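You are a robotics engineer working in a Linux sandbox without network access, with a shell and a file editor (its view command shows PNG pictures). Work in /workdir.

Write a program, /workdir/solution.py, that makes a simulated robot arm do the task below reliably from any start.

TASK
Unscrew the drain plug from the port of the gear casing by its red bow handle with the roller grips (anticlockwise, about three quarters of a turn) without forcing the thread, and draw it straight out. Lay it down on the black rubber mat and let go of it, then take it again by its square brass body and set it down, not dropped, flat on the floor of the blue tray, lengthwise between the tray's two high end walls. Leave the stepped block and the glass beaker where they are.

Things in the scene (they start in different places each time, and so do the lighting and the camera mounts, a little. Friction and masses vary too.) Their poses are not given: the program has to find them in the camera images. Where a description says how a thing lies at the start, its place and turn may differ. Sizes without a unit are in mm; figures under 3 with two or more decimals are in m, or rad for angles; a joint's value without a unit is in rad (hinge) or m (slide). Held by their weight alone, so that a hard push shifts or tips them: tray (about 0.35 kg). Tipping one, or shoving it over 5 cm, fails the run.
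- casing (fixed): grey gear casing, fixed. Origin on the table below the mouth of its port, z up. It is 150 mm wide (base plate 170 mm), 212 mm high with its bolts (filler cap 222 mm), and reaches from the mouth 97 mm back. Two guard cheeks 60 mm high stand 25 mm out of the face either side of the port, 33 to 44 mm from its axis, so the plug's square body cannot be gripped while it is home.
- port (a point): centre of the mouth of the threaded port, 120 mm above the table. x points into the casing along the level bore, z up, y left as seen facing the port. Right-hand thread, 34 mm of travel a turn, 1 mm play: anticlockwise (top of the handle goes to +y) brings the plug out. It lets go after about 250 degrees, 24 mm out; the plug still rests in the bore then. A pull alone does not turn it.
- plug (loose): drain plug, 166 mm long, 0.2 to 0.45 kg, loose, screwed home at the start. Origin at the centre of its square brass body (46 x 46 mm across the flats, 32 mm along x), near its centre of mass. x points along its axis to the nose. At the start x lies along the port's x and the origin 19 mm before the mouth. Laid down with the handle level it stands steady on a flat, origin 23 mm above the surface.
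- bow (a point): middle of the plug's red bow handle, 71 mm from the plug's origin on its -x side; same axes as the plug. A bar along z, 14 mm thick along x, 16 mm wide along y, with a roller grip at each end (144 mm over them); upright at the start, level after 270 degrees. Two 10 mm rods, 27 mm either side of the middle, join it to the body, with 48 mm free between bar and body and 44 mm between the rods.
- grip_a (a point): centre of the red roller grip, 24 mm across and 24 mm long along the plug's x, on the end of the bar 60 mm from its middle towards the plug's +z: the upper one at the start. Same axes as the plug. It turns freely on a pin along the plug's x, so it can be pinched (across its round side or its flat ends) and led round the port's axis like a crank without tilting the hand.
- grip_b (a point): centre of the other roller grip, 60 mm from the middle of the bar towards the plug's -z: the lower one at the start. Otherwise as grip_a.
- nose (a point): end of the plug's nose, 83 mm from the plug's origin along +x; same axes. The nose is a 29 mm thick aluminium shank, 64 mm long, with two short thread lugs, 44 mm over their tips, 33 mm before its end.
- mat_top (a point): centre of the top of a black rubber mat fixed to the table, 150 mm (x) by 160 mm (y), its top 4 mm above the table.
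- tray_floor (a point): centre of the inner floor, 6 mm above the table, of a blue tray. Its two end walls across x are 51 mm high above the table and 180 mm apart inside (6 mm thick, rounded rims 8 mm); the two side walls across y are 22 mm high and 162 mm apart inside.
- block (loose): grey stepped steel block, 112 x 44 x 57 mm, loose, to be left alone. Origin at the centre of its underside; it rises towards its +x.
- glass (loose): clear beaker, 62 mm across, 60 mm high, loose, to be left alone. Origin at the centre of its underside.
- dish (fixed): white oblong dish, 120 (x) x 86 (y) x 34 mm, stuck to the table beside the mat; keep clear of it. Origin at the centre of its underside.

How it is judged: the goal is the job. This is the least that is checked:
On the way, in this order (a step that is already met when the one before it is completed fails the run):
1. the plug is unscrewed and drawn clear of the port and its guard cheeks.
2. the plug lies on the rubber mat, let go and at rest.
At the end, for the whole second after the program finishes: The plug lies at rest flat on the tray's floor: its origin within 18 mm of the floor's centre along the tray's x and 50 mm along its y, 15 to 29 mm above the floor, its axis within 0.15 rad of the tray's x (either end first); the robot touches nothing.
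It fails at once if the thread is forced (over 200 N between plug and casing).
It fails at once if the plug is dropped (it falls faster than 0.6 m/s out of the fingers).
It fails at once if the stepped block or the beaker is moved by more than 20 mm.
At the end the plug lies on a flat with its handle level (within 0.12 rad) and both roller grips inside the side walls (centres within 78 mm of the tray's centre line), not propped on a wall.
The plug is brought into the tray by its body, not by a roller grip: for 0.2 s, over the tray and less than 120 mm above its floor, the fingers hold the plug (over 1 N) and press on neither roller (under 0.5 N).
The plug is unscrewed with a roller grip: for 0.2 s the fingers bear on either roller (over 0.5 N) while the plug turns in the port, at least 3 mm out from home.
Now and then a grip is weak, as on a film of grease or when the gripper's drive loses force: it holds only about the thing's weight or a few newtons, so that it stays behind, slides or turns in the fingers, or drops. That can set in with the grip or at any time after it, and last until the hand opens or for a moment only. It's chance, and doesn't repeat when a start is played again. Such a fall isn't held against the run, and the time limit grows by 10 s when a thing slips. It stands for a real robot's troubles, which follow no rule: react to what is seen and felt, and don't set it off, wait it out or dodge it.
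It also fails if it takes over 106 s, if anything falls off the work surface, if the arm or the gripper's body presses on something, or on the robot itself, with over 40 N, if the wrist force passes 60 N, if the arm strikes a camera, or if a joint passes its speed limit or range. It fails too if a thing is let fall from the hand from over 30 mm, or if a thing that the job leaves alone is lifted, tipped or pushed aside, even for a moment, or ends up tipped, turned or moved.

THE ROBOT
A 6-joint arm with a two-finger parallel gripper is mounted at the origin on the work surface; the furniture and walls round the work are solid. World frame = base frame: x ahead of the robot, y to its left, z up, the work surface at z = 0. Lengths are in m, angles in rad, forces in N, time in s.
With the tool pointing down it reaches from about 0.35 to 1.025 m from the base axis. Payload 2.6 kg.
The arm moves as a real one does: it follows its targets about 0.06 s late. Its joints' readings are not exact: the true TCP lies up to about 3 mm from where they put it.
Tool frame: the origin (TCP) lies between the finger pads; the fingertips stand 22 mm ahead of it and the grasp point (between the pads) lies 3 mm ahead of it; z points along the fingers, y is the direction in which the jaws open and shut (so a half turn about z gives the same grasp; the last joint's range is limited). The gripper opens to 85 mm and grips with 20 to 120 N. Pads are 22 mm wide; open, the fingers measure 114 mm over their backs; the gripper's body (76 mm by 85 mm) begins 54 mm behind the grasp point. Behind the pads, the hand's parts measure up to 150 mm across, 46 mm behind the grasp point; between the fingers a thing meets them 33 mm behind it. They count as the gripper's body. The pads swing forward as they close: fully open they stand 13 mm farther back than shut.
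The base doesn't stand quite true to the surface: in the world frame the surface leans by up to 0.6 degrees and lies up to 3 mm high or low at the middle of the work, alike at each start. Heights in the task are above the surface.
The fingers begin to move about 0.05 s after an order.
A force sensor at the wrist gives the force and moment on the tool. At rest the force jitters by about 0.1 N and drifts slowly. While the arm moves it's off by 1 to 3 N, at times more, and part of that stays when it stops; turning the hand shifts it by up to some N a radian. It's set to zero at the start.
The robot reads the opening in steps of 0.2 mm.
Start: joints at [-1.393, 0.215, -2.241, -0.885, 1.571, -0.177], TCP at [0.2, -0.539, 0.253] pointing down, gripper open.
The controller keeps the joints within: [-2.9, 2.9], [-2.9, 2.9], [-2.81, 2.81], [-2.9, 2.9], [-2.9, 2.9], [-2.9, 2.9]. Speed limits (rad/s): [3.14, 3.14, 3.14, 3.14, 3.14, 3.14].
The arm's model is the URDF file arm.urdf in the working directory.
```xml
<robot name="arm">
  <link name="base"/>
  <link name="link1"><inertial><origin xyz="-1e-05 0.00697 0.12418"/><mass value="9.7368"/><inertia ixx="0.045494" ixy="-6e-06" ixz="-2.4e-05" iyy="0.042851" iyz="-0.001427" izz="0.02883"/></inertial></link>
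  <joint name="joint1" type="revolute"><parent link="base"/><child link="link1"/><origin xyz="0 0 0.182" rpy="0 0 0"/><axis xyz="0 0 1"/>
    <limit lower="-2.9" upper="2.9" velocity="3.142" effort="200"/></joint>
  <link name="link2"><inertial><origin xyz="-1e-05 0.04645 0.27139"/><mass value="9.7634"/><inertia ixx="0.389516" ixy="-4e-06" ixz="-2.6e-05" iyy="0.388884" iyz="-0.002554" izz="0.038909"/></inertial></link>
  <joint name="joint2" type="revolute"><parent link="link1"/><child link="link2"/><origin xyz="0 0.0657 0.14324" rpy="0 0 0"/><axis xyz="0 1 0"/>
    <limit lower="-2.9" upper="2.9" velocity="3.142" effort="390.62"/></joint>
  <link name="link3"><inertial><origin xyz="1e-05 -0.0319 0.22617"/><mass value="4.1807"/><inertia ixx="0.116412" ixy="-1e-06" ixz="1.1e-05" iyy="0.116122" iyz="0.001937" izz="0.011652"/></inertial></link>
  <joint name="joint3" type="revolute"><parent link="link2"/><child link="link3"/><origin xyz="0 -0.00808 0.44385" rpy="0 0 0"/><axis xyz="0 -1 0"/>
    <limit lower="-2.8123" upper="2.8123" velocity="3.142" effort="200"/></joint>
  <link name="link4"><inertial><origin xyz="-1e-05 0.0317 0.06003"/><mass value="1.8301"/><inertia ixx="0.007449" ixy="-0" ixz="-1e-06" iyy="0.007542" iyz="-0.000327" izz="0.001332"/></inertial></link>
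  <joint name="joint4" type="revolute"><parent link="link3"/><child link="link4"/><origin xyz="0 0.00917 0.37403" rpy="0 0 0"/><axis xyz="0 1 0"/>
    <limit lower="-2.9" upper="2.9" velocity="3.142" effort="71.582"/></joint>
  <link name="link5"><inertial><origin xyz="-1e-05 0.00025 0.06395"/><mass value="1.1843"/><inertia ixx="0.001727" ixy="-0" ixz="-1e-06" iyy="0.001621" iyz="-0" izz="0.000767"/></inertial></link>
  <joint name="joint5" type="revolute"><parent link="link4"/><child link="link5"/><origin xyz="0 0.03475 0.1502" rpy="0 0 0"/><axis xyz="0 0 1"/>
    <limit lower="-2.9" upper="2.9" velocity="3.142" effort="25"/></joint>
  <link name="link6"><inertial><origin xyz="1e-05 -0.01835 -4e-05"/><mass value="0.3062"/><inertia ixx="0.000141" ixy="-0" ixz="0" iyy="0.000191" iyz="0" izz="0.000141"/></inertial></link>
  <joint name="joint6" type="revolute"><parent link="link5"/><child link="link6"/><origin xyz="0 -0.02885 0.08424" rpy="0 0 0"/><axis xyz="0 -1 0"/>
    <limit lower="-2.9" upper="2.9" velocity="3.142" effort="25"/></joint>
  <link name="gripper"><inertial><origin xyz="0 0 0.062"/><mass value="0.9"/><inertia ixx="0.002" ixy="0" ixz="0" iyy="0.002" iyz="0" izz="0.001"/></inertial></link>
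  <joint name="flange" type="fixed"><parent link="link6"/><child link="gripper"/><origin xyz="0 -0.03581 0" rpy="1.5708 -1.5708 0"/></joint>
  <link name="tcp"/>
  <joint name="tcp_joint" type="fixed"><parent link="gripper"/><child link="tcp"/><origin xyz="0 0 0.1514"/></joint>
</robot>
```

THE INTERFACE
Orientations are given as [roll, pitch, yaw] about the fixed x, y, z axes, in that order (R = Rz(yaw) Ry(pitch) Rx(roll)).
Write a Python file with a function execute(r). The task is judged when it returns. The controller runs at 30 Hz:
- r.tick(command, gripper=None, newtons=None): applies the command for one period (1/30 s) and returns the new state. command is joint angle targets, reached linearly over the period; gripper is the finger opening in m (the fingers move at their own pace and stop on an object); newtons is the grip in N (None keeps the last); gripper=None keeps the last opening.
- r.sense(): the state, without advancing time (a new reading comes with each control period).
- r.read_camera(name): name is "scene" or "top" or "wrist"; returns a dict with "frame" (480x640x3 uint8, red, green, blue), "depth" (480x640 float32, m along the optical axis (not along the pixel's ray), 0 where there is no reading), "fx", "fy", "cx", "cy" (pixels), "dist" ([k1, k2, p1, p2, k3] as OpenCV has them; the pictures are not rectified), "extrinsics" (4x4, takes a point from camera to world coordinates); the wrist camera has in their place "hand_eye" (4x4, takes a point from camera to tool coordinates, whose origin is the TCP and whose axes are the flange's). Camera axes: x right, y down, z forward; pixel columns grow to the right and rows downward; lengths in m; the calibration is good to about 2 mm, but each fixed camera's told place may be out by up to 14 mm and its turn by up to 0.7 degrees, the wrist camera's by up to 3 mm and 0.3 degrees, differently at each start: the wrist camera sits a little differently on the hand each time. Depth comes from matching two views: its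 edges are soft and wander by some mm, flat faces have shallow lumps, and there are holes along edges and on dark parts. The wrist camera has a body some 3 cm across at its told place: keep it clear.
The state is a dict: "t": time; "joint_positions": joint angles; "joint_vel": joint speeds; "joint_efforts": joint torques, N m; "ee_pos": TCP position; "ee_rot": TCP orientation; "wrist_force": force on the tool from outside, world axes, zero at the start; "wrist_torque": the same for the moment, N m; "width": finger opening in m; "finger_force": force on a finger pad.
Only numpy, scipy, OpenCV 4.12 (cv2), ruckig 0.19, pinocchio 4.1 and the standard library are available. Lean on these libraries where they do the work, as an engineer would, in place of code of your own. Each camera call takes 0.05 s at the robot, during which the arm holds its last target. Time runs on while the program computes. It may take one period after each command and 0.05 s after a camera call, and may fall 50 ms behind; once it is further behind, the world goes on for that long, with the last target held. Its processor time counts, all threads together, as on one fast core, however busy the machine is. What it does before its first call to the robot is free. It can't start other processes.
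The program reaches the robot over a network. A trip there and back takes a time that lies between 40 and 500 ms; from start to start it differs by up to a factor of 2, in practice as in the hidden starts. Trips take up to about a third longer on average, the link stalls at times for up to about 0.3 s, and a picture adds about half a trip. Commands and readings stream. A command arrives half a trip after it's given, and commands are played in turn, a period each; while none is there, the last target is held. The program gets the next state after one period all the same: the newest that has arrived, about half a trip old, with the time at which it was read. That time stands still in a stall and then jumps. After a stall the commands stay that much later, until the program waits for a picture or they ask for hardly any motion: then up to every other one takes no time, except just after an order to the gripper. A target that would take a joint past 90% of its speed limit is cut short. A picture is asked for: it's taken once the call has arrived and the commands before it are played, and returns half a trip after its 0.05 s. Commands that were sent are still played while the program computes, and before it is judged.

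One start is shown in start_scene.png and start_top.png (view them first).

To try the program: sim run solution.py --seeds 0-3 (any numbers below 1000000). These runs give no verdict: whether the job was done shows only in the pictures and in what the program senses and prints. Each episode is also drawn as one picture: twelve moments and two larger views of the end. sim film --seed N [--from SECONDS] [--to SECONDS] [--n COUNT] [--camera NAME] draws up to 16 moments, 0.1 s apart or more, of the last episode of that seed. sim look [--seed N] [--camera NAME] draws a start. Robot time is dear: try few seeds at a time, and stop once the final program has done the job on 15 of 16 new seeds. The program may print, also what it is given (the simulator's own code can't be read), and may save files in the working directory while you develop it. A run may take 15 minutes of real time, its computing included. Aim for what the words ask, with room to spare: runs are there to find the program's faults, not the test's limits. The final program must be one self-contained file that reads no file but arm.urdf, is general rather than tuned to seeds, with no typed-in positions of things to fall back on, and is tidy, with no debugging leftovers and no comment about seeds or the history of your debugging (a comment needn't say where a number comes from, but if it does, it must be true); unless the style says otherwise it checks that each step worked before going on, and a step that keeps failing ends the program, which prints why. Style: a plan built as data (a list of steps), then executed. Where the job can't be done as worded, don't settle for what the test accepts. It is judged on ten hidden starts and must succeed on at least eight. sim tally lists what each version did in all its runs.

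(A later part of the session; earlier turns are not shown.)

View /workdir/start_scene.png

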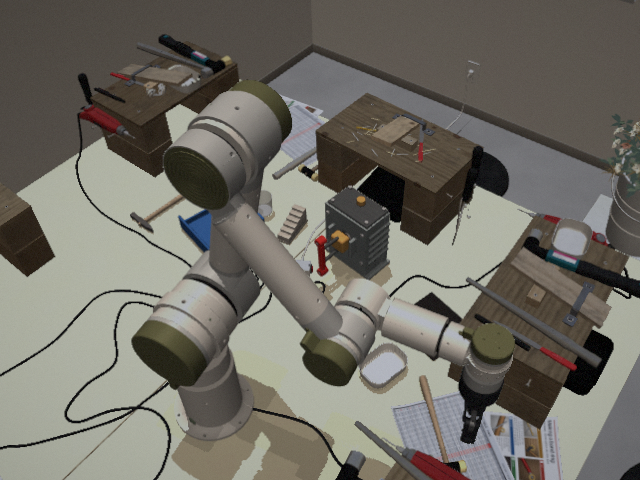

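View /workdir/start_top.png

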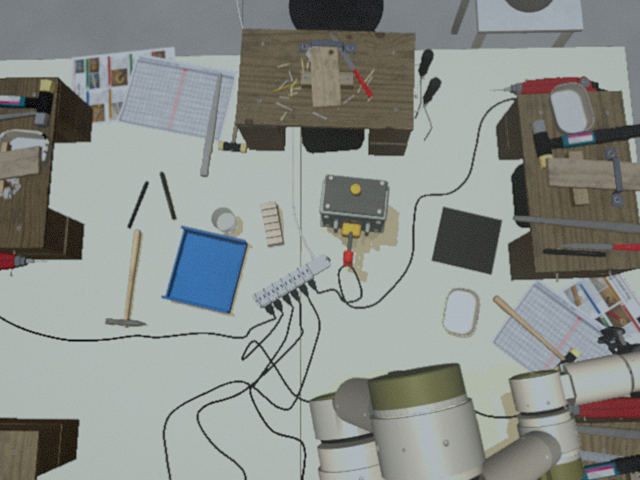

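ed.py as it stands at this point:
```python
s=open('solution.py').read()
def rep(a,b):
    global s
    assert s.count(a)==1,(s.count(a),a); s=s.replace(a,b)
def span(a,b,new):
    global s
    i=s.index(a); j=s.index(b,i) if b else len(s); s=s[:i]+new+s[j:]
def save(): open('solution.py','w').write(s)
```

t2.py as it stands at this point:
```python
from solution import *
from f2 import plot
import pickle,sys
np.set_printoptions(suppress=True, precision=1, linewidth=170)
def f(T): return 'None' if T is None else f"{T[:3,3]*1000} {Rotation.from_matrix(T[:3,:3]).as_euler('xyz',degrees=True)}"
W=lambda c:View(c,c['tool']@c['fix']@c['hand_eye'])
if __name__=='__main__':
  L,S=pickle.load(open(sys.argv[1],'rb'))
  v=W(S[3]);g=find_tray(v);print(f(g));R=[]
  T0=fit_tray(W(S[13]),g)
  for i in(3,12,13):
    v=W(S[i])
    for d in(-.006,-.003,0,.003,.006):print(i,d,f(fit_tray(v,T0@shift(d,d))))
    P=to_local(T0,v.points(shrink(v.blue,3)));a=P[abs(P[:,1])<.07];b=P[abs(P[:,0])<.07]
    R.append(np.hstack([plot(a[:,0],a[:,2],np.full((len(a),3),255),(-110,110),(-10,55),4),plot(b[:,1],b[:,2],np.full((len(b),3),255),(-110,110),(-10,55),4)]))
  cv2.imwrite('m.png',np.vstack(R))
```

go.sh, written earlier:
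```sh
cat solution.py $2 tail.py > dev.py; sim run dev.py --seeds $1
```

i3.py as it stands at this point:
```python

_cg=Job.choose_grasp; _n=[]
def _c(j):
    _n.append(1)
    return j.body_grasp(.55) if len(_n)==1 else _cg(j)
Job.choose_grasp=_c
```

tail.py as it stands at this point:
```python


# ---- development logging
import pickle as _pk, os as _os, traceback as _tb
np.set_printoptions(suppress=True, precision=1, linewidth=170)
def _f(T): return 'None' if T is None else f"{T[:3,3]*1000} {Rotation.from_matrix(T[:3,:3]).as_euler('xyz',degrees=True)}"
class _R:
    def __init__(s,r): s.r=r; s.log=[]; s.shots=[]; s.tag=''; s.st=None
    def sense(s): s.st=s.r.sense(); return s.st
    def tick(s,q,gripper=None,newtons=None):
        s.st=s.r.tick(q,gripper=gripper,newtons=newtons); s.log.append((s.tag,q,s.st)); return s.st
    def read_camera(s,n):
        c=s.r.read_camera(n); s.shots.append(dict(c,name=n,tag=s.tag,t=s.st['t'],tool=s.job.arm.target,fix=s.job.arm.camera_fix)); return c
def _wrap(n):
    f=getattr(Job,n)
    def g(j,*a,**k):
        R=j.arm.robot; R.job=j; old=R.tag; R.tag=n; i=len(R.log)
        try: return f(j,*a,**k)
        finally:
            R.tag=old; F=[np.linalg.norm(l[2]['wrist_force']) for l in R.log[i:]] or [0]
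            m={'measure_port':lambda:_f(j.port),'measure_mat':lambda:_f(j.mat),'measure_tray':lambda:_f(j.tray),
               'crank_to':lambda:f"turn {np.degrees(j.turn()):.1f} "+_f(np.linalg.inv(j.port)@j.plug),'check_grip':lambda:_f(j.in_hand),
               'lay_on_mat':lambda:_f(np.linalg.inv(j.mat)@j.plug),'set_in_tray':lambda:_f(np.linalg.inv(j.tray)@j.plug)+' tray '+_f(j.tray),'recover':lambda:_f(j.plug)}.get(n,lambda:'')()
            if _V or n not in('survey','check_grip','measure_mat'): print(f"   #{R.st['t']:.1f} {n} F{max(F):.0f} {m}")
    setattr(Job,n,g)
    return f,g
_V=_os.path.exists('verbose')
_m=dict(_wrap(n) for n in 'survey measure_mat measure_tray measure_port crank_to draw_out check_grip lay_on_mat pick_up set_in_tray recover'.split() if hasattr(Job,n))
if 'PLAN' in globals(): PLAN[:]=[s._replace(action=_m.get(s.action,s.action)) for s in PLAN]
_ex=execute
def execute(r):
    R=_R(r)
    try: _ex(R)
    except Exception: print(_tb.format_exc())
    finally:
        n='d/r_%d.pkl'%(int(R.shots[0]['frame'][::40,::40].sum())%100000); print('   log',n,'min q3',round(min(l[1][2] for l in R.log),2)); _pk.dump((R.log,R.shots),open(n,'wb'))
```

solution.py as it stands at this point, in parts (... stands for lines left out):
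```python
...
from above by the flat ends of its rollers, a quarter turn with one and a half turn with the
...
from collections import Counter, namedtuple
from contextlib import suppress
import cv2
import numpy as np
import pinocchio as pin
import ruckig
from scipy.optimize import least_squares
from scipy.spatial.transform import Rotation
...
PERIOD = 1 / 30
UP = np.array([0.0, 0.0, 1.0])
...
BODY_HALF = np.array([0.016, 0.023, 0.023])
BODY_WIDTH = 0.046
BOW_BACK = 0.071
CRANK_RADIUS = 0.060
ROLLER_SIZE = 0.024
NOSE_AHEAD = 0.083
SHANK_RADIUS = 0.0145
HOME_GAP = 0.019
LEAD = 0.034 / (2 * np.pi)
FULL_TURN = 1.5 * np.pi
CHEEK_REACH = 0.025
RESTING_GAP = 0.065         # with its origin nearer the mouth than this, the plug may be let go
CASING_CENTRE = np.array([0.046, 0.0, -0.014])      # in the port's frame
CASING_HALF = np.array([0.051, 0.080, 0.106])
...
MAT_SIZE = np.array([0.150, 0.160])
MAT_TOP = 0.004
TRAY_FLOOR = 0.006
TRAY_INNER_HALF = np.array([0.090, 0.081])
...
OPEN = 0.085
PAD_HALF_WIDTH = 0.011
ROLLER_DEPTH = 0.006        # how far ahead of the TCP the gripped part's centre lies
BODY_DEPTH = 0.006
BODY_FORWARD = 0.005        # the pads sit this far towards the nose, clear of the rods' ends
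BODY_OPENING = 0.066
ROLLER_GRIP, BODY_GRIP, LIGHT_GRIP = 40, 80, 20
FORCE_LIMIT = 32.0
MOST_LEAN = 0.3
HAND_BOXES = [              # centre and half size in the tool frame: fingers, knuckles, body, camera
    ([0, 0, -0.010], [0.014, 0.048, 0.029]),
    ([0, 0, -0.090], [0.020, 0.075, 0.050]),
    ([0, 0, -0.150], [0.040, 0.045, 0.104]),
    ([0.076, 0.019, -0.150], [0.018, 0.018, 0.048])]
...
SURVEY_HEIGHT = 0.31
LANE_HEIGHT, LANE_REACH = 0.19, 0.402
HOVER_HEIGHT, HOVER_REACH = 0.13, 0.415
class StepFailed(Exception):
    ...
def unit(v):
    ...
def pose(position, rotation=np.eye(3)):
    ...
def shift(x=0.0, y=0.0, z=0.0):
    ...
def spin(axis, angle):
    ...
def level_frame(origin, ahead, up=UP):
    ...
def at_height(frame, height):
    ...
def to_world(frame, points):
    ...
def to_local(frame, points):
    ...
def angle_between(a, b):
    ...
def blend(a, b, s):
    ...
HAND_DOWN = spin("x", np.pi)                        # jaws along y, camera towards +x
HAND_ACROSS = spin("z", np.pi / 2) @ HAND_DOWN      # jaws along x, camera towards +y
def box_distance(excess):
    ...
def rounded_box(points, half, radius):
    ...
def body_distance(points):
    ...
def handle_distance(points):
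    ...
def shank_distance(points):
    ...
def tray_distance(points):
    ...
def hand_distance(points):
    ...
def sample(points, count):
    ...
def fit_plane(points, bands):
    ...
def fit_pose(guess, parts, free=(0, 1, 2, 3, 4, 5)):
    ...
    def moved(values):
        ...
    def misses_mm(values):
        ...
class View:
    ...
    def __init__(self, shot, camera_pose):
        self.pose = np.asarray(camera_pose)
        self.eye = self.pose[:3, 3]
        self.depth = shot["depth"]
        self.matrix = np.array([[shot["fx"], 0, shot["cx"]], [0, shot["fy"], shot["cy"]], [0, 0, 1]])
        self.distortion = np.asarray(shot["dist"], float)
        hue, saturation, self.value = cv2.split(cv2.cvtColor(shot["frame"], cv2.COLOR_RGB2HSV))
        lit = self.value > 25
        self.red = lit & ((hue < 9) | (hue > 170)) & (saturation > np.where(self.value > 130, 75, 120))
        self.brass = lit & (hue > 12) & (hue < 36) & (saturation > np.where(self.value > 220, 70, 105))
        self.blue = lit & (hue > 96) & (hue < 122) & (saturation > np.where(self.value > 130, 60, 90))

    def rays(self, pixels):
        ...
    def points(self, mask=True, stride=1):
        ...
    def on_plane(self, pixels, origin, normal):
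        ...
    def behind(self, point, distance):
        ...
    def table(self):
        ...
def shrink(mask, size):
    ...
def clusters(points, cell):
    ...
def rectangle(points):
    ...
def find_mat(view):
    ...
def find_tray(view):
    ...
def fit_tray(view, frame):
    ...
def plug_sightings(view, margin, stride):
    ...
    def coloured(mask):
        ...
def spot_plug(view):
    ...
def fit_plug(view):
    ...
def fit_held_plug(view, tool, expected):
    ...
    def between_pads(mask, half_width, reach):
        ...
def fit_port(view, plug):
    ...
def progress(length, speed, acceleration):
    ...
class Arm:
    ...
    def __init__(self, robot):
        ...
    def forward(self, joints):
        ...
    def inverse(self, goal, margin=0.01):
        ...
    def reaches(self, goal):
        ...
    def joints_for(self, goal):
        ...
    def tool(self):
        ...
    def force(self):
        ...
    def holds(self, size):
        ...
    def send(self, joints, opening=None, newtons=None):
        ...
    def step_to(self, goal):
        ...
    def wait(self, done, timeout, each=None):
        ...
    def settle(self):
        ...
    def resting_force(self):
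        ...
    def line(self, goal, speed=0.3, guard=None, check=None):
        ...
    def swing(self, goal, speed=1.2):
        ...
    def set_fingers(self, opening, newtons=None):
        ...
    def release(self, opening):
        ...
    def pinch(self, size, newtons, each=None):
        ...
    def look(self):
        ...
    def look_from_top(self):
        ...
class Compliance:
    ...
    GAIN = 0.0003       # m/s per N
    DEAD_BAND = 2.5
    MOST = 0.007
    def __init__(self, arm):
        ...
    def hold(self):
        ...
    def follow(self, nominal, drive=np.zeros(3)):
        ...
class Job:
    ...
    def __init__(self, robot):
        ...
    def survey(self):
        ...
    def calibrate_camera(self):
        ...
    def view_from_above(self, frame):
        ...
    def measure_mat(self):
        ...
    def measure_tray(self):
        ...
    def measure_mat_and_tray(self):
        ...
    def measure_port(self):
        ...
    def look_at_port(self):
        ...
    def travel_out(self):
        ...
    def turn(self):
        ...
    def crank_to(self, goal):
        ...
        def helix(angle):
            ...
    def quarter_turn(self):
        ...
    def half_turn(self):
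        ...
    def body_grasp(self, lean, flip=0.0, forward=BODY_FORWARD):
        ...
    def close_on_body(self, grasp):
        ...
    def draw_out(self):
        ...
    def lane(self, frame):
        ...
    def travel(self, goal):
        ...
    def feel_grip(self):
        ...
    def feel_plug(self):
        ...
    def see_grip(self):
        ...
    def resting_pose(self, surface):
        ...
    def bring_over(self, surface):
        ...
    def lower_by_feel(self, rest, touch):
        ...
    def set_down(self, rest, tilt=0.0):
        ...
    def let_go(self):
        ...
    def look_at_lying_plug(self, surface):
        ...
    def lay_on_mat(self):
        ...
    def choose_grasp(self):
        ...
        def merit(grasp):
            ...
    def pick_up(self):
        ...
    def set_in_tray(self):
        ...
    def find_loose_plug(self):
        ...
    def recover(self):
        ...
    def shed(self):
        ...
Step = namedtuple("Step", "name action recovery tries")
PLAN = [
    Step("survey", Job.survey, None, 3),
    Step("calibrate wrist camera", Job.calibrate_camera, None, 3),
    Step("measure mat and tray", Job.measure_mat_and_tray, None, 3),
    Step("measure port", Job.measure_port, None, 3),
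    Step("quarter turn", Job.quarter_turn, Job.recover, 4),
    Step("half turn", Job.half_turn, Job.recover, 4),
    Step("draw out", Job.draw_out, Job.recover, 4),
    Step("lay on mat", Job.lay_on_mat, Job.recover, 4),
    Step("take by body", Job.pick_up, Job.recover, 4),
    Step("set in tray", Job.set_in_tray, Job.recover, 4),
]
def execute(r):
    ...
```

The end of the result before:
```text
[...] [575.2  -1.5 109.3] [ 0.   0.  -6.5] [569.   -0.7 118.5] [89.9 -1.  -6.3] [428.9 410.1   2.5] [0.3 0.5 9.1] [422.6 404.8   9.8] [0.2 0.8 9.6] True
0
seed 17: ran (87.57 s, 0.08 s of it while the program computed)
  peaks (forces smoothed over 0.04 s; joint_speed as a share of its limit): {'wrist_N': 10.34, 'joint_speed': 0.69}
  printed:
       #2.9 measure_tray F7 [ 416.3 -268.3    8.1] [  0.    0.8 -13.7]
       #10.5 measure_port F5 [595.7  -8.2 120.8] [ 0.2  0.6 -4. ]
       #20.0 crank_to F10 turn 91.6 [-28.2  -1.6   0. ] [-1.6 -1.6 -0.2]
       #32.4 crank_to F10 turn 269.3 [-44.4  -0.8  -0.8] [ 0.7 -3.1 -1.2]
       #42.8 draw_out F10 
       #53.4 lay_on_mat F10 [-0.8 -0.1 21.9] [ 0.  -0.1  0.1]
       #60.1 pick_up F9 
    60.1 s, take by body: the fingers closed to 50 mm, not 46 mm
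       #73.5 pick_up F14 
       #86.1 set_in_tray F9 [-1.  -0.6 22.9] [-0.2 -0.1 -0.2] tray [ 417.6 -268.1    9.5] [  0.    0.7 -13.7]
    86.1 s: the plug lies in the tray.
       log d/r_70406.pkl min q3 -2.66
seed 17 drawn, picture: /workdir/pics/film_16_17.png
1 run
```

```bash
cd /workdir; sed -i 's/body_grasp(.55)/body_grasp(.55,forward=.009)/' i3.py; sh go.sh 17 i3.py; sed -n '/^class Job/,$p' solution.py
```

```text
seed 17: ran (98.42 s, 0.09 s of it while the program computed)
  peaks (forces smoothed over 0.04 s; joint_speed as a share of its limit): {'wrist_N': 14.02, 'joint_speed': 0.69}
  printed:
       #2.9 measure_tray F7 [ 416.3 -268.3    8.1] [  0.    0.8 -13.7]
       #10.5 measure_port F5 [595.7  -8.2 120.8] [ 0.2  0.6 -4. ]
       #20.0 crank_to F10 turn 91.6 [-28.2  -1.6   0. ] [-1.6 -1.6 -0.2]
       #32.4 crank_to F10 turn 269.3 [-44.4  -0.8  -0.8] [ 0.7 -3.1 -1.2]
       #42.8 draw_out F10 
       #53.4 lay_on_mat F10 [-0.8 -0.1 21.9] [ 0.  -0.1  0.1]
       #60.8 pick_up F6 
       #66.2 set_in_tray F6 [  2.3 642.6  20.2] [-0.3 -0.  17. ] tray [ 417.9 -268.2    9.4] [  0.1   0.7 -13.7]
    66.2 s, set in tray: the plug has swung too far to go between the tray's walls
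       #78.9 lay_on_mat F15 [-4.4 -0.3 23.1] [-0.  -0.2 -0. ]
       #84.0 pick_up F13 
       #96.9 set_in_tray F10 [ 0.6 -0.3 22.8] [-0.1  0.   0.2] tray [ 418.2 -268.4    8.9] [  0.    0.6 -13.7]
    96.9 s: the plug lies in the tray.
       log d/r_70406.pkl min q3 -2.69
seed 17 drawn, picture: /workdir/pics/film_17_17.png
1 run
class Job:
    """What is known about the scene, and the steps that act on it."""

    def __init__(self, robot):
        self.arm = Arm(robot)
        self.port = self.plug = self.mat = self.tray = None
        self.in_hand = None         # the plug's pose in the tool frame
        self.obstacles = np.empty((0, 3))
        self.drawn_out = self.was_on_mat = False
        self.parked = at_height(self.arm.target, SURVEY_HEIGHT)     # out of the top camera's way

    # -- finding things

    def survey(self):
        view = self.arm.look_from_top()
        self.plug, self.tray, self.mat = spot_plug(view), find_tray(view), find_mat(view)
        if self.mat is None:
            raise StepFailed("the top camera does not see the mat")

    def calibrate_camera(self):
        """Correct the wrist camera's place from where it sees the open pads."""
        arm = self.arm
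        view = arm.look()
        points = to_local(arm.target, view.points(view.depth < 0.17))
        x, y, _ = points[np.abs(points[:, 2] + 0.011) < 0.011].T
        inner = y[(np.abs(x) < 0.006) & (np.abs(np.abs(y) - OPEN / 2) < 0.006)]
        if min(np.sum(inner > 0), np.sum(inner < 0)) < 30:
            raise StepFailed("the wrist camera does not see both pads")
        middle = (np.median(inner[inner > 0]) + np.median(inner[inner < 0])) / 2
        edge = x[(np.abs(np.abs(y - middle) - OPEN / 2 - 0.004) < 0.0015) & (x > 0.005)]
        if len(edge) < 30:
            raise StepFailed("the wrist camera does not see the pads' edges")
        arm.camera_fix = shift(PAD_HALF_WIDTH - np.median(edge), -middle)

    def view_from_above(self, frame):
        arm = self.arm
        arm.line(at_height(arm.target, SURVEY_HEIGHT))
        arm.swing(shift(frame[0, 3] + 0.03, frame[1, 3] + 0.01, SURVEY_HEIGHT) @ HAND_DOWN)
        return arm.look()

    def measure_mat(self):
        """Where a shadow blurs the mat's outline, the top camera's serves, at the height seen here."""
        view = self.view_from_above(self.mat)
        origin, normal = view.table()
        seen = find_mat(view)
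        mat = self.mat if seen is None else seen
        rise = MAT_TOP - (mat[:3, 3] - origin) @ normal
        self.mat = level_frame(mat[:3, 3] + rise * normal, mat[:3, 0], normal)

    def measure_tray(self):
        view = self.view_from_above(self.tray)
        self.tray = fit_tray(view, find_tray(view))

    def measure_mat_and_tray(self):
        places = [(self.mat, self.measure_mat), (self.tray, self.measure_tray)]
        here = self.arm.target[:3, 3]
        for _, measure in sorted(places, key=lambda place: np.linalg.norm(place[0][:3, 3] - here)):
            measure()

    def measure_port(self):
        arm = self.arm
        arm.swing(at_height(self.plug @ shift(-BOW_BACK) @ HAND_ACROSS, SURVEY_HEIGHT))
        view = arm.look()
        self.port = fit_port(view, fit_plug(view))
        view = self.look_at_port()
        self.port = fit_port(view, self.plug)

    def look_at_port(self):
        """Rise clear of the handle and measure the plug in the port."""
        arm = self.arm
        station = self.port @ shift(-0.10, -0.01, 0.12) @ HAND_ACROSS
        clear = min(arm.target[2, 3] + 0.10, station[2, 3])
        if arm.target[2, 3] < clear - 0.01:
            arm.line(arm.target @ shift(z=arm.target[2, 3] - clear))
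        arm.set_fingers(OPEN)
        arm.swing(station)
        view = arm.look()
        self.plug = fit_plug(view)
        return view

    # -- unscrewing

    def travel_out(self):
        return -to_local(self.port, self.plug[:3, 3])[0] - HOME_GAP

    def turn(self):
        """How far the plug is unscrewed: the bar gives the angle, the travel tells half turns apart."""
        _, y, z = self.port[:3, :3].T @ self.plug[:3, 1]
        angle = np.arctan2(y, z)
        return angle + np.pi * round((self.travel_out() / LEAD - angle) / np.pi)

    def crank_to(self, goal):
        """Lead the roller that ends level on the left round the thread, until the turn is `goal`."""
        arm, port = self.arm, self.port
        sweep = goal - self.turn()
        if sweep < 0.12:
            return
        first = np.pi / 2 - sweep

        def helix(angle):
            return port[:3, :3] @ [-LEAD * angle, CRANK_RADIUS * np.sin(angle), CRANK_RADIUS * np.cos(angle)]

        side = np.sign(self.plug[:3, 1] @ helix(first))
        roller = to_world(self.plug, [-BOW_BACK, side * CRANK_RADIUS, 0])
        grasp = pose(roller, port[:3, :3]) @ HAND_ACROSS @ shift(z=-ROLLER_DEPTH)
        opening = ROLLER_SIZE + 0.018
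        arm.set_fingers(opening)
        arm.line(at_height(grasp, max(grasp[2, 3], self.plug[2, 3] + 0.02) + 0.045))
        arm.line(grasp, 0.08, guard=12)
        hand = Compliance(arm)
        arm.pinch(ROLLER_SIZE, ROLLER_GRIP, hand.hold)
        for s in progress(sweep, 0.65, 0.5):
            angle = first + s * sweep
            tangent = port[:3, :3] @ [0, np.cos(angle), -np.sin(angle)]
            hand.follow(shift(*(helix(angle) - helix(first))) @ grasp, tangent)
            if not arm.holds(ROLLER_SIZE):
                raise StepFailed("the roller slipped out of the fingers")
        arm.release(opening)
        self.look_at_port()
        if goal - self.turn() >= 0.12:
            raise StepFailed(f"the plug has turned only {np.degrees(self.turn()):.0f} degrees")

    def quarter_turn(self):
        self.crank_to(np.pi / 2)

    def half_turn(self):
        self.crank_to(FULL_TURN)

    def body_grasp(self, lean, flip=0.0, forward=BODY_FORWARD):
        """Tool pose across the body's flats, leaning from upright towards the handle by `lean`."""
        bar = self.plug[:3, 1]
        upright = level_frame(to_world(self.plug, [forward, 0, 0]), np.cross(bar, UP), unit(UP - bar * bar[2]))
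        return upright @ spin("y", -lean) @ spin("z", flip) @ HAND_DOWN @ shift(z=-BODY_DEPTH)

    def close_on_body(self, grasp):
        """Close lightly, as the pads swing forward and would press the plug on what bears it."""
        arm = self.arm
        arm.set_fingers(BODY_OPENING)
        arm.line(grasp @ shift(z=-0.05))
        arm.line(grasp, 0.06, guard=12)
        hand = Compliance(arm)
        arm.pinch(BODY_WIDTH, LIGHT_GRIP, hand.hold)
        arm.set_fingers(0.0, BODY_GRIP)
        self.in_hand = np.linalg.inv(grasp) @ self.plug
        return hand

    def draw_out(self):
        """Take the body, leaning away from the casing; line the plug up with the bore and pull."""
        arm, port = self.arm, self.port
        axis = port[:3, 0]
        gap = HOME_GAP + self.travel_out()
        grasp = self.body_grasp(0.14, forward=min(BODY_FORWARD, gap - CHEEK_REACH - PAD_HALF_WIDTH - 0.005))
        arm.swing(grasp @ shift(z=-0.11))
        hand = self.close_on_body(grasp)
        aligned = port @ shift(-gap) @ np.linalg.inv(self.in_hand)
        for s in progress(angle_between(grasp, aligned) + 0.02, 0.2, 1.0):
            hand.follow(blend(grasp, aligned, s))
        pull = NOSE_AHEAD + CHEEK_REACH + 0.008 - gap
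        while not arm.reaches(shift(*(-pull * axis)) @ aligned) and gap + pull > NOSE_AHEAD + 0.008:
            pull -= 0.002
        for s in progress(pull, 0.035, 0.1):
            hand.follow(shift(*(-s * pull * axis)) @ aligned, axis)
            if gap + s * pull < RESTING_GAP:
                self.feel_grip()
        self.drawn_out = True
        arm.line(self.lane(arm.target))
        self.see_grip()

    # -- carrying

    def lane(self, frame):
        """Upright pose on the arc round the base on which a held plug clears the casing."""
        corners = to_world(self.port, [[0, y, 0] for y in (-CASING_HALF[1], 0, CASING_HALF[1])])
        radius = max(np.linalg.norm(corners[:, :2], axis=1).min() - 0.125, LANE_REACH)
        return level_frame(np.r_[radius * unit(frame[:2, 3]), LANE_HEIGHT], frame[:3, 0]) @ HAND_DOWN

    def travel(self, goal):
        arm = self.arm
        if np.linalg.norm(goal[:3, 3] - arm.target[:3, 3]) > 0.12 or angle_between(arm.target, goal) > 0.8:
            arm.line(self.lane(arm.target))
            arm.swing(self.lane(goal), 0.9)
        arm.swing(goal, 0.9)

    def feel_grip(self):
        if not self.arm.holds(BODY_WIDTH):
            raise StepFailed("the plug slipped in the fingers")

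    def feel_plug(self):
        if self.arm.state["width"] < 0.01:
            raise StepFailed("the plug fell out of the fingers")

    def see_grip(self):
        """Measure how the plug sits in the hand."""
        arm = self.arm
        view = arm.look()
        self.feel_plug()
        seen = fit_held_plug(view, arm.target, arm.target @ self.in_hand)
        if seen is None:
            raise StepFailed("the plug is no longer square in the hand")
        self.in_hand = np.linalg.inv(arm.target) @ seen
        return view

    def resting_pose(self, surface):
        """Tool pose that has the held plug flat on the middle of the surface, either end first.

        Also gives the tilt that remains if the plug has swung further than the hand may lean."""
        tool_in_plug = np.linalg.inv(self.in_hand)
        lean = np.arctan2(tool_in_plug[0, 2], -tool_in_plug[2, 2])
        for most in np.linspace(MOST_LEAN, 0, 7):
            tilt = lean - np.clip(lean, -most, most)
            options = [surface @ shift(z=BODY_HALF[2]) @ spin("z", yaw) @ spin("y", tilt) @ tool_in_plug
                       for yaw in (0, np.pi)]
            rest = max(options, key=lambda tool: tool[0, 0] + 0.5 * tool[1, 0])
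            if self.arm.reaches(rest) and self.arm.reaches(at_height(rest, HOVER_HEIGHT)):
                return rest, tilt
        raise StepFailed("the arm cannot reach the place for the plug")

    def bring_over(self, surface):
        """Hover a little short of the place, so that the camera looks into it, and check the grip."""
        self.travel(at_height(self.resting_pose(surface)[0] @ shift(-0.015), HOVER_HEIGHT))
        return self.see_grip()

    def lower_by_feel(self, rest, touch):
        """Sink, slowly near `rest`, until a force of `touch` lasts; gives the height above `rest`."""
        arm = self.arm
        zero = arm.resting_force()
        pressed = 0
        while pressed < 5 and arm.target[2, 3] > rest[2, 3] - 0.006:
            self.feel_plug()
            pressed = pressed + 1 if arm.force[2] - zero[2] > touch else 0
            speed = 0 if pressed else np.interp(arm.target[2, 3] - rest[2, 3], [0.003, 0.007], [0.003, 0.013])
            arm.step_to(shift(z=-speed * PERIOD) @ arm.target)
        return arm.tool[2, 3] - rest[2, 3]

    def set_down(self, rest, tilt=0.0):
        """Lower the plug until the surface bears it, and let go.

        A tilted plug is held lightly, so that it swings level about the end that lands first."""
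        arm = self.arm
        tilted = abs(tilt) > 0.03
        overhang = NOSE_AHEAD * abs(np.sin(tilt))
        above = shift(z=max(0.06, 0.02 + overhang)) @ rest
        arm.line(above)
        arm.line(shift(z=0.02 + overhang) @ rest, 0.07, guard=8, check=self.feel_plug)
        if tilted:
            arm.set_fingers(0.0, LIGHT_GRIP)
        if self.lower_by_feel(rest, 12 if tilted else 3) > (0.02 if tilted else 0.007):
            arm.line(above, 0.1)
            raise StepFailed("the plug touched down too high")
        self.let_go()

    def let_go(self):
        arm = self.arm
        arm.release(np.clip(arm.state["width"] + 0.012, BODY_OPENING, OPEN))
        if self.in_hand is not None:
            self.plug, self.in_hand = arm.target @ self.in_hand, None
        if arm.target[2, 3] < 0.09:
            arm.line(at_height(arm.target, 0.10))

    def look_at_lying_plug(self, surface):
        """Measure the plug just let go; fails unless it lies flat on the surface."""
        arm = self.arm
        middle = level_frame(to_world(self.plug, [-0.03, 0, 0]), arm.target[:3, 0])
        station = at_height(middle @ shift(-0.02) @ HAND_DOWN, HOVER_HEIGHT)
        station[:2, 3] *= max(1, HOVER_REACH / np.linalg.norm(station[:2, 3]))
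        arm.set_fingers(OPEN)
        arm.swing(station)
        view = arm.look()
        self.plug = fit_plug(view)
        self.obstacles = np.empty((0, 3))
        lying = np.linalg.inv(surface) @ self.plug
        if abs(lying[2, 3] - BODY_HALF[2]) > 0.005 or lying[2, 2] < np.cos(0.07):
            raise StepFailed("the plug does not lie flat")
        return view

    def lay_on_mat(self):
        points = to_local(self.mat, self.bring_over(self.mat).points(stride=4))
        heights = points[np.all(np.abs(points) < [0.06, 0.06, 0.01], axis=1), 2]
        if len(heights) > 100:
            self.mat = self.mat @ shift(z=np.median(heights))
        self.set_down(*self.resting_pose(self.mat))
        self.look_at_lying_plug(self.mat)
        if np.any(np.abs(to_local(self.mat, self.plug[:3, 3])[:2]) > MAT_SIZE / 2 - 0.03):
            raise StepFailed("the plug does not lie on the middle of the mat")
        self.was_on_mat = True

    def choose_grasp(self):
        """The grasp in reach that is squarest to the plug and clear of things, or else the clearest."""
        def merit(grasp):
            distances = np.sort(hand_distance(to_local(grasp, self.obstacles)))
            room = min(distances[4], 0.008) if len(distances) > 4 else 0.008
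            return room - 0.008 * abs(grasp[:3, 2] @ self.plug[:3, 0]) + 0.001 * grasp[0, 0]

        options = [self.body_grasp(lean, flip)
                   for lean in (0, 0.15, -0.15, 0.3, -0.3, 0.5, -0.5) for flip in (0, np.pi)]
        for grasp in sorted(options, key=merit, reverse=True):
            above = (grasp @ shift(z=-0.10), shift(z=0.10) @ grasp)
            if grasp[2, 2] < -0.7 and all(map(self.arm.reaches, (grasp, *above))):
                return grasp
        raise StepFailed("the plug lies where its body cannot be gripped")

    def pick_up(self):
        arm = self.arm
        grasp = self.choose_grasp()
        if np.linalg.norm(grasp[:3, 3] - arm.target[:3, 3]) > 0.13 or angle_between(grasp, arm.target) > 0.4:
            self.travel(grasp @ shift(z=-0.10))
        self.close_on_body(grasp)
        arm.line(shift(z=0.10) @ grasp, 0.15)
        self.see_grip()

    def set_in_tray(self):
        view = self.bring_over(self.tray)
        with suppress(StepFailed):      # if the plug hides the walls, the earlier measurement stands
            self.tray = fit_tray(view, self.tray)
        rest, tilt = self.resting_pose(self.tray)
        if abs(tilt) > 0.03:
            raise StepFailed("the plug has swung too far to go between the tray's walls")
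        self.feel_grip()
        self.set_down(rest)
        self.tray = fit_tray(self.look_at_lying_plug(self.tray), self.tray)
        lying = np.linalg.inv(self.tray) @ self.plug
        if np.abs(lying[:2, 3]).max() > 0.012 or abs(lying[1, 0]) > 0.1:
            raise StepFailed("the plug does not lie lengthwise in the middle of the tray")

    # -- after a failed step: each gives the name of the step to go on with

    def find_loose_plug(self):
        """Look below the hand, else with the top camera; note what stands round the plug."""
        arm = self.arm
        last = arm.target
        arm.set_fingers(OPEN)
        arm.swing(self.lane(last))
        try:
            view = self.view_from_above(last @ shift(-0.03))
            self.plug = fit_plug(view)
        except StepFailed:
            arm.swing(self.parked)
            arm.settle()
            view = self.view_from_above(spot_plug(arm.look_from_top()) @ shift(-0.03))
            self.plug = fit_plug(view)
        origin, normal = view.table()
        points = view.points(view.depth > 0.19, stride=4)
        local = to_local(self.plug, points)
        apart = np.minimum.reduce([handle_distance(local), shank_distance(local),
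                                   rounded_box(local, [BOW_BACK, 0.028, 0.023], 0)]) > 0.01
        casing = CASING_CENTRE + CASING_HALF * np.mgrid[-1:1:7j, -1:1:15j, -1:1:21j].reshape(3, -1).T
        self.obstacles = np.vstack([points[apart & ((points - origin) @ normal > 0.015)],
                                    to_world(self.port, casing)])
        if np.linalg.norm(self.plug[:3, 3] - self.tray[:3, 3]) < 0.22:
            with suppress(StepFailed):      # the fall may have knocked the tray
                tray = find_tray(self.view_from_above(self.tray))
                if np.linalg.norm(tray[:2, 3] - self.tray[:2, 3]) > 0.009 or angle_between(tray, self.tray) > 0.05:
                    self.tray = tray
        arm.swing(at_height(self.lane(arm.target), SURVEY_HEIGHT))

    def recover(self):
        arm = self.arm
        if not self.drawn_out:
            self.let_go()
            try:
                self.look_at_port()
            except StepFailed:
                self.drawn_out = True
            else:
                self.drawn_out = abs(to_local(self.port, self.plug[:3, 3])[2]) > 0.04
            if not self.drawn_out:
                return "quarter turn"
        if self.in_hand is not None and arm.state["width"] > 0.01:
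            try:
                self.see_grip()
                return "lay on mat"
            except StepFailed:
                self.shed()
        self.let_go()
        self.find_loose_plug()
        if np.linalg.norm(to_local(self.port, self.plug[:3, 3])[1:]) < 0.04:
            self.drawn_out = False
            self.look_at_port()
            return "quarter turn"
        if self.was_on_mat:
            return "take by body"
        self.pick_up()
        return "lay on mat"

    def shed(self):
        """Lower a plug that hangs in an unknown way onto the mat, by feel."""
        arm = self.arm
        self.travel(at_height(self.mat @ HAND_DOWN, LANE_HEIGHT))
        zero = arm.resting_force()
        arm.set_fingers(0.0, LIGHT_GRIP)
        while (np.linalg.norm(arm.force - zero) < 10 and arm.state["width"] > 0.01
               and arm.target[2, 3] > self.mat[2, 3] + BODY_HALF[2] + BODY_DEPTH):
            arm.step_to(shift(z=-0.025 * PERIOD) @ arm.target)


# Each action checks its own result and raises StepFailed. Then the step's recovery, if it has
# one, finds out how things stand and names the step to go on with; otherwise it is tried again.
Step = namedtuple("Step", "name action recovery tries")

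PLAN = [
    Step("survey", Job.survey, None, 3),
    Step("calibrate wrist camera", Job.calibrate_camera, None, 3),
    Step("measure mat and tray", Job.measure_mat_and_tray, None, 3),
    Step("measure port", Job.measure_port, None, 3),
    Step("quarter turn", Job.quarter_turn, Job.recover, 4),
    Step("half turn", Job.half_turn, Job.recover, 4),
    Step("draw out", Job.draw_out, Job.recover, 4),
    Step("lay on mat", Job.lay_on_mat, Job.recover, 4),
    Step("take by body", Job.pick_up, Job.recover, 4),
    Step("set in tray", Job.set_in_tray, Job.recover, 4),
]


def execute(r):
    job = Job(r)
    names = [step.name for step in PLAN]
    failures = Counter()
    index, recovering = 0, False
    while index < len(PLAN):
        step = PLAN[index]
        try:
            if recovering:
                index, recovering = names.index(step.recovery(job)), False
            else:
                step.action(job)
                index += 1
        except StepFailed as reason:
            failures[step.name] += 1
            print(f"{job.arm.state['t']:.1f} s, {step.name}: {reason}")
            if failures[step.name] >= step.tries:
                print(f"Stopping: '{step.name}' failed {step.tries} times.")
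                return
            recovering = step.recovery is not None
    print(f"{job.arm.state['t']:.1f} s: the plug lies in the tray.")
```

```bash
cd /workdir; cat > e5.py <<'E'
from ed import *
rep('''    def set_in_tray(self):
        view = self.bring_over(self.tray)
        with suppress(StepFailed):      # if the plug hides the walls, the earlier measurement stands
            self.tray = fit_tray(view, self.tray)
''','''    def refine_tray(self, view):
        with suppress(StepFailed):      # if the plug hides the walls, the earlier measurement stands
            self.tray = fit_tray(view, self.tray)

    def set_in_tray(self):
        self.refine_tray(self.bring_over(self.tray))
''')
rep('self.tray = fit_tray(self.look_at_lying_plug(self.tray), self.tray)','self.refine_tray(self.look_at_lying_plug(self.tray))')
rep('''in the middle of the tray")
''','''in the middle of the tray")
        along, across, height = 1000 * lying[:3, 3]
        print(f"The plug lies in the tray {along:+.1f} mm along, {across:+.1f} mm across and "
              f"{height:.1f} mm above the floor's centre, turned by {abs(lying[1, 0]):.3f} rad.")
''')
rep(''' s: the plug lies in the tray.")''',''' s: done.")''')
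rep('    # -- after a failed step: each gives the name of the step to go on with','    # -- after a failed step')
rep('''    def recover(self):
''','''    def recover(self):
        """Find the plug in the port, in the hand or loose; gives the step to go on with."""
''')
rep('lit = self.value > 25','lit = self.value > 20')
rep('''        self.port = fit_port(view, fit_plug(view))
''','''        self.port = fit_port(view, fit_plug(view))      # good enough to aim the closer look
''')
save()
E
python3 e5.py; python3 - <<'E'
from t2 import *
import glob,solution
o=solution.fit_pose
def fp(*a,**k):
    r=o(*a,**k);print(round(r[1],2),end=' ');return r
solution.fit_pose=fp
for n in glob.glob('d/r_*'):
    L,S=pickle.load(open(n,'rb'))
    for c in S[4:8]:fit_plug(W(c))
    c=[c for c in S if c['tag'] in('draw_out','check_grip')][0];v=W(c)
    print('held',fit_held_plug(v,c['tool'],c['tool']@HAND_DOWN) is not None,np.percentile(v.value[v.brass],[10,50]),c['fix'][:2,3]*1000)
E
sim run solution.py --seeds 1000-1003; sim run solution.py --seeds 1004-1007
```

```text
1.0 1.0 1.0 1.0 1.0 held True [66. 85.] [-0.9  0.2]
1.0 1.0 1.0 1.0 held False [ 93. 139.] [ 1.  -1.2]
1.0 1.0 1.0 0.99 1.0 held True [47. 55.] [1.2 0.7]
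0.99 1.0 1.0 1.0 0.99 held True [66. 71.] [ 2.6 -1.3]
1.0 1.0 1.0 0.99 1.0 held True [62. 77.] [2.3 1.8]
0.99 1.0 1.0 0.99 1.0 held True [58. 79.] [ 3.6 -0.5]
1.0 1.0 0.99 1.0 1.0 held True [50. 73.] [1.6 0.8]
0.99 1.0 1.0 1.0 1.0 held True [52. 73.] [ 2. -0.]
1.0 1.0 1.0 1.0 1.0 held True [60. 69.] [ 0.9 -0.4]
1.0 1.0 0.99 0.99 1.0 held True [57. 62.] [ 0.8 -0.5]
1.0 1.0 1.0 1.0 1.0 held True [48. 75.] [ 0.6 -0.3]
0.99 1.0 1.0 0.99 0.98 held True [62. 93.] [-1.2 -1. ]
seed 1000: ran (73.64 s)
  peaks (forces smoothed over 0.04 s; joint_speed as a share of its limit): {'wrist_N': 19.5, 'joint_speed': 0.71}
  printed:
    The plug lies in the tray -0.1 mm along, -0.5 mm across and 23.0 mm above the floor's centre, turned by 0.002 rad.
    72.2 s: done.
seed 1001: ran (72.89 s)
  peaks (forces smoothed over 0.04 s; joint_speed as a share of its limit): {'wrist_N': 11.85, 'joint_speed': 0.7}
  printed:
    The plug lies in the tray +0.0 mm along, -0.1 mm across and 23.1 mm above the floor's centre, turned by 0.006 rad.
    71.5 s: done.
seed 1002: ran (69.55 s)
  peaks (forces smoothed over 0.04 s; joint_speed as a share of its limit): {'wrist_N': 16.34, 'joint_speed': 0.7}
  printed:
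    The plug lies in the tray +0.5 mm along, +0.5 mm across and 23.3 mm above the floor's centre, turned by 0.002 rad.
    68.1 s: done.
seed 1003: ran (70.19 s)
  peaks (forces smoothed over 0.04 s; joint_speed as a share of its limit): {'wrist_N': 13.12, 'joint_speed': 0.72}
  printed:
    The plug lies in the tray -0.4 mm along, +0.0 mm across and 22.9 mm above the floor's centre, turned by 0.003 rad.
    68.8 s: done.
seed 1000 drawn, picture: /workdir/pics/film_21_1000.png
seed 1001 drawn, picture: /workdir/pics/film_21_1001.png
seed 1002 drawn, picture: /workdir/pics/film_21_1002.png
seed 1003 drawn, picture: /workdir/pics/film_21_1003.png
4 run
seed 1004: ran (74.88 s)
  peaks (forces smoothed over 0.04 s; joint_speed as a share of its limit): {'wrist_N': 17.66, 'joint_speed': 0.7}
  printed:
    The plug lies in the tray -1.2 mm along, -0.6 mm across and 22.7 mm above the floor's centre, turned by 0.003 rad.
    73.4 s: done.
seed 1005: ran (70.79 s)
  peaks (forces smoothed over 0.04 s; joint_speed as a share of its limit): {'wrist_N': 10.6, 'joint_speed': 0.69}
  printed:
    The plug lies in the tray +1.0 mm along, -0.6 mm across and 23.1 mm above the floor's centre, turned by 0.002 rad.
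    69.4 s: done.
seed 1006: ran (71.48 s)
  peaks (forces smoothed over 0.04 s; joint_speed as a share of its limit): {'wrist_N': 12.88, 'joint_speed': 0.7}
  printed:
    The plug lies in the tray -1.0 mm along, +0.1 mm across and 22.9 mm above the floor's centre, turned by 0.004 rad.
    70.1 s: done.
seed 1007: ran (71.92 s)
  peaks (forces smoothed over 0.04 s; joint_speed as a share of its limit): {'wrist_N': 13.62, 'joint_speed': 0.7}
  printed:
    The plug lies in the tray -0.6 mm along, -0.0 mm across and 23.0 mm above the floor's centre, turned by 0.002 rad.
    70.5 s: done.
seed 1004 drawn, picture: /workdir/pics/film_25_1004.png
seed 1005 drawn, picture: /workdir/pics/film_25_1005.png
seed 1006 drawn, picture: /workdir/pics/film_25_1006.png
seed 1007 drawn, picture: /workdir/pics/film_25_1007.png
4 run
```

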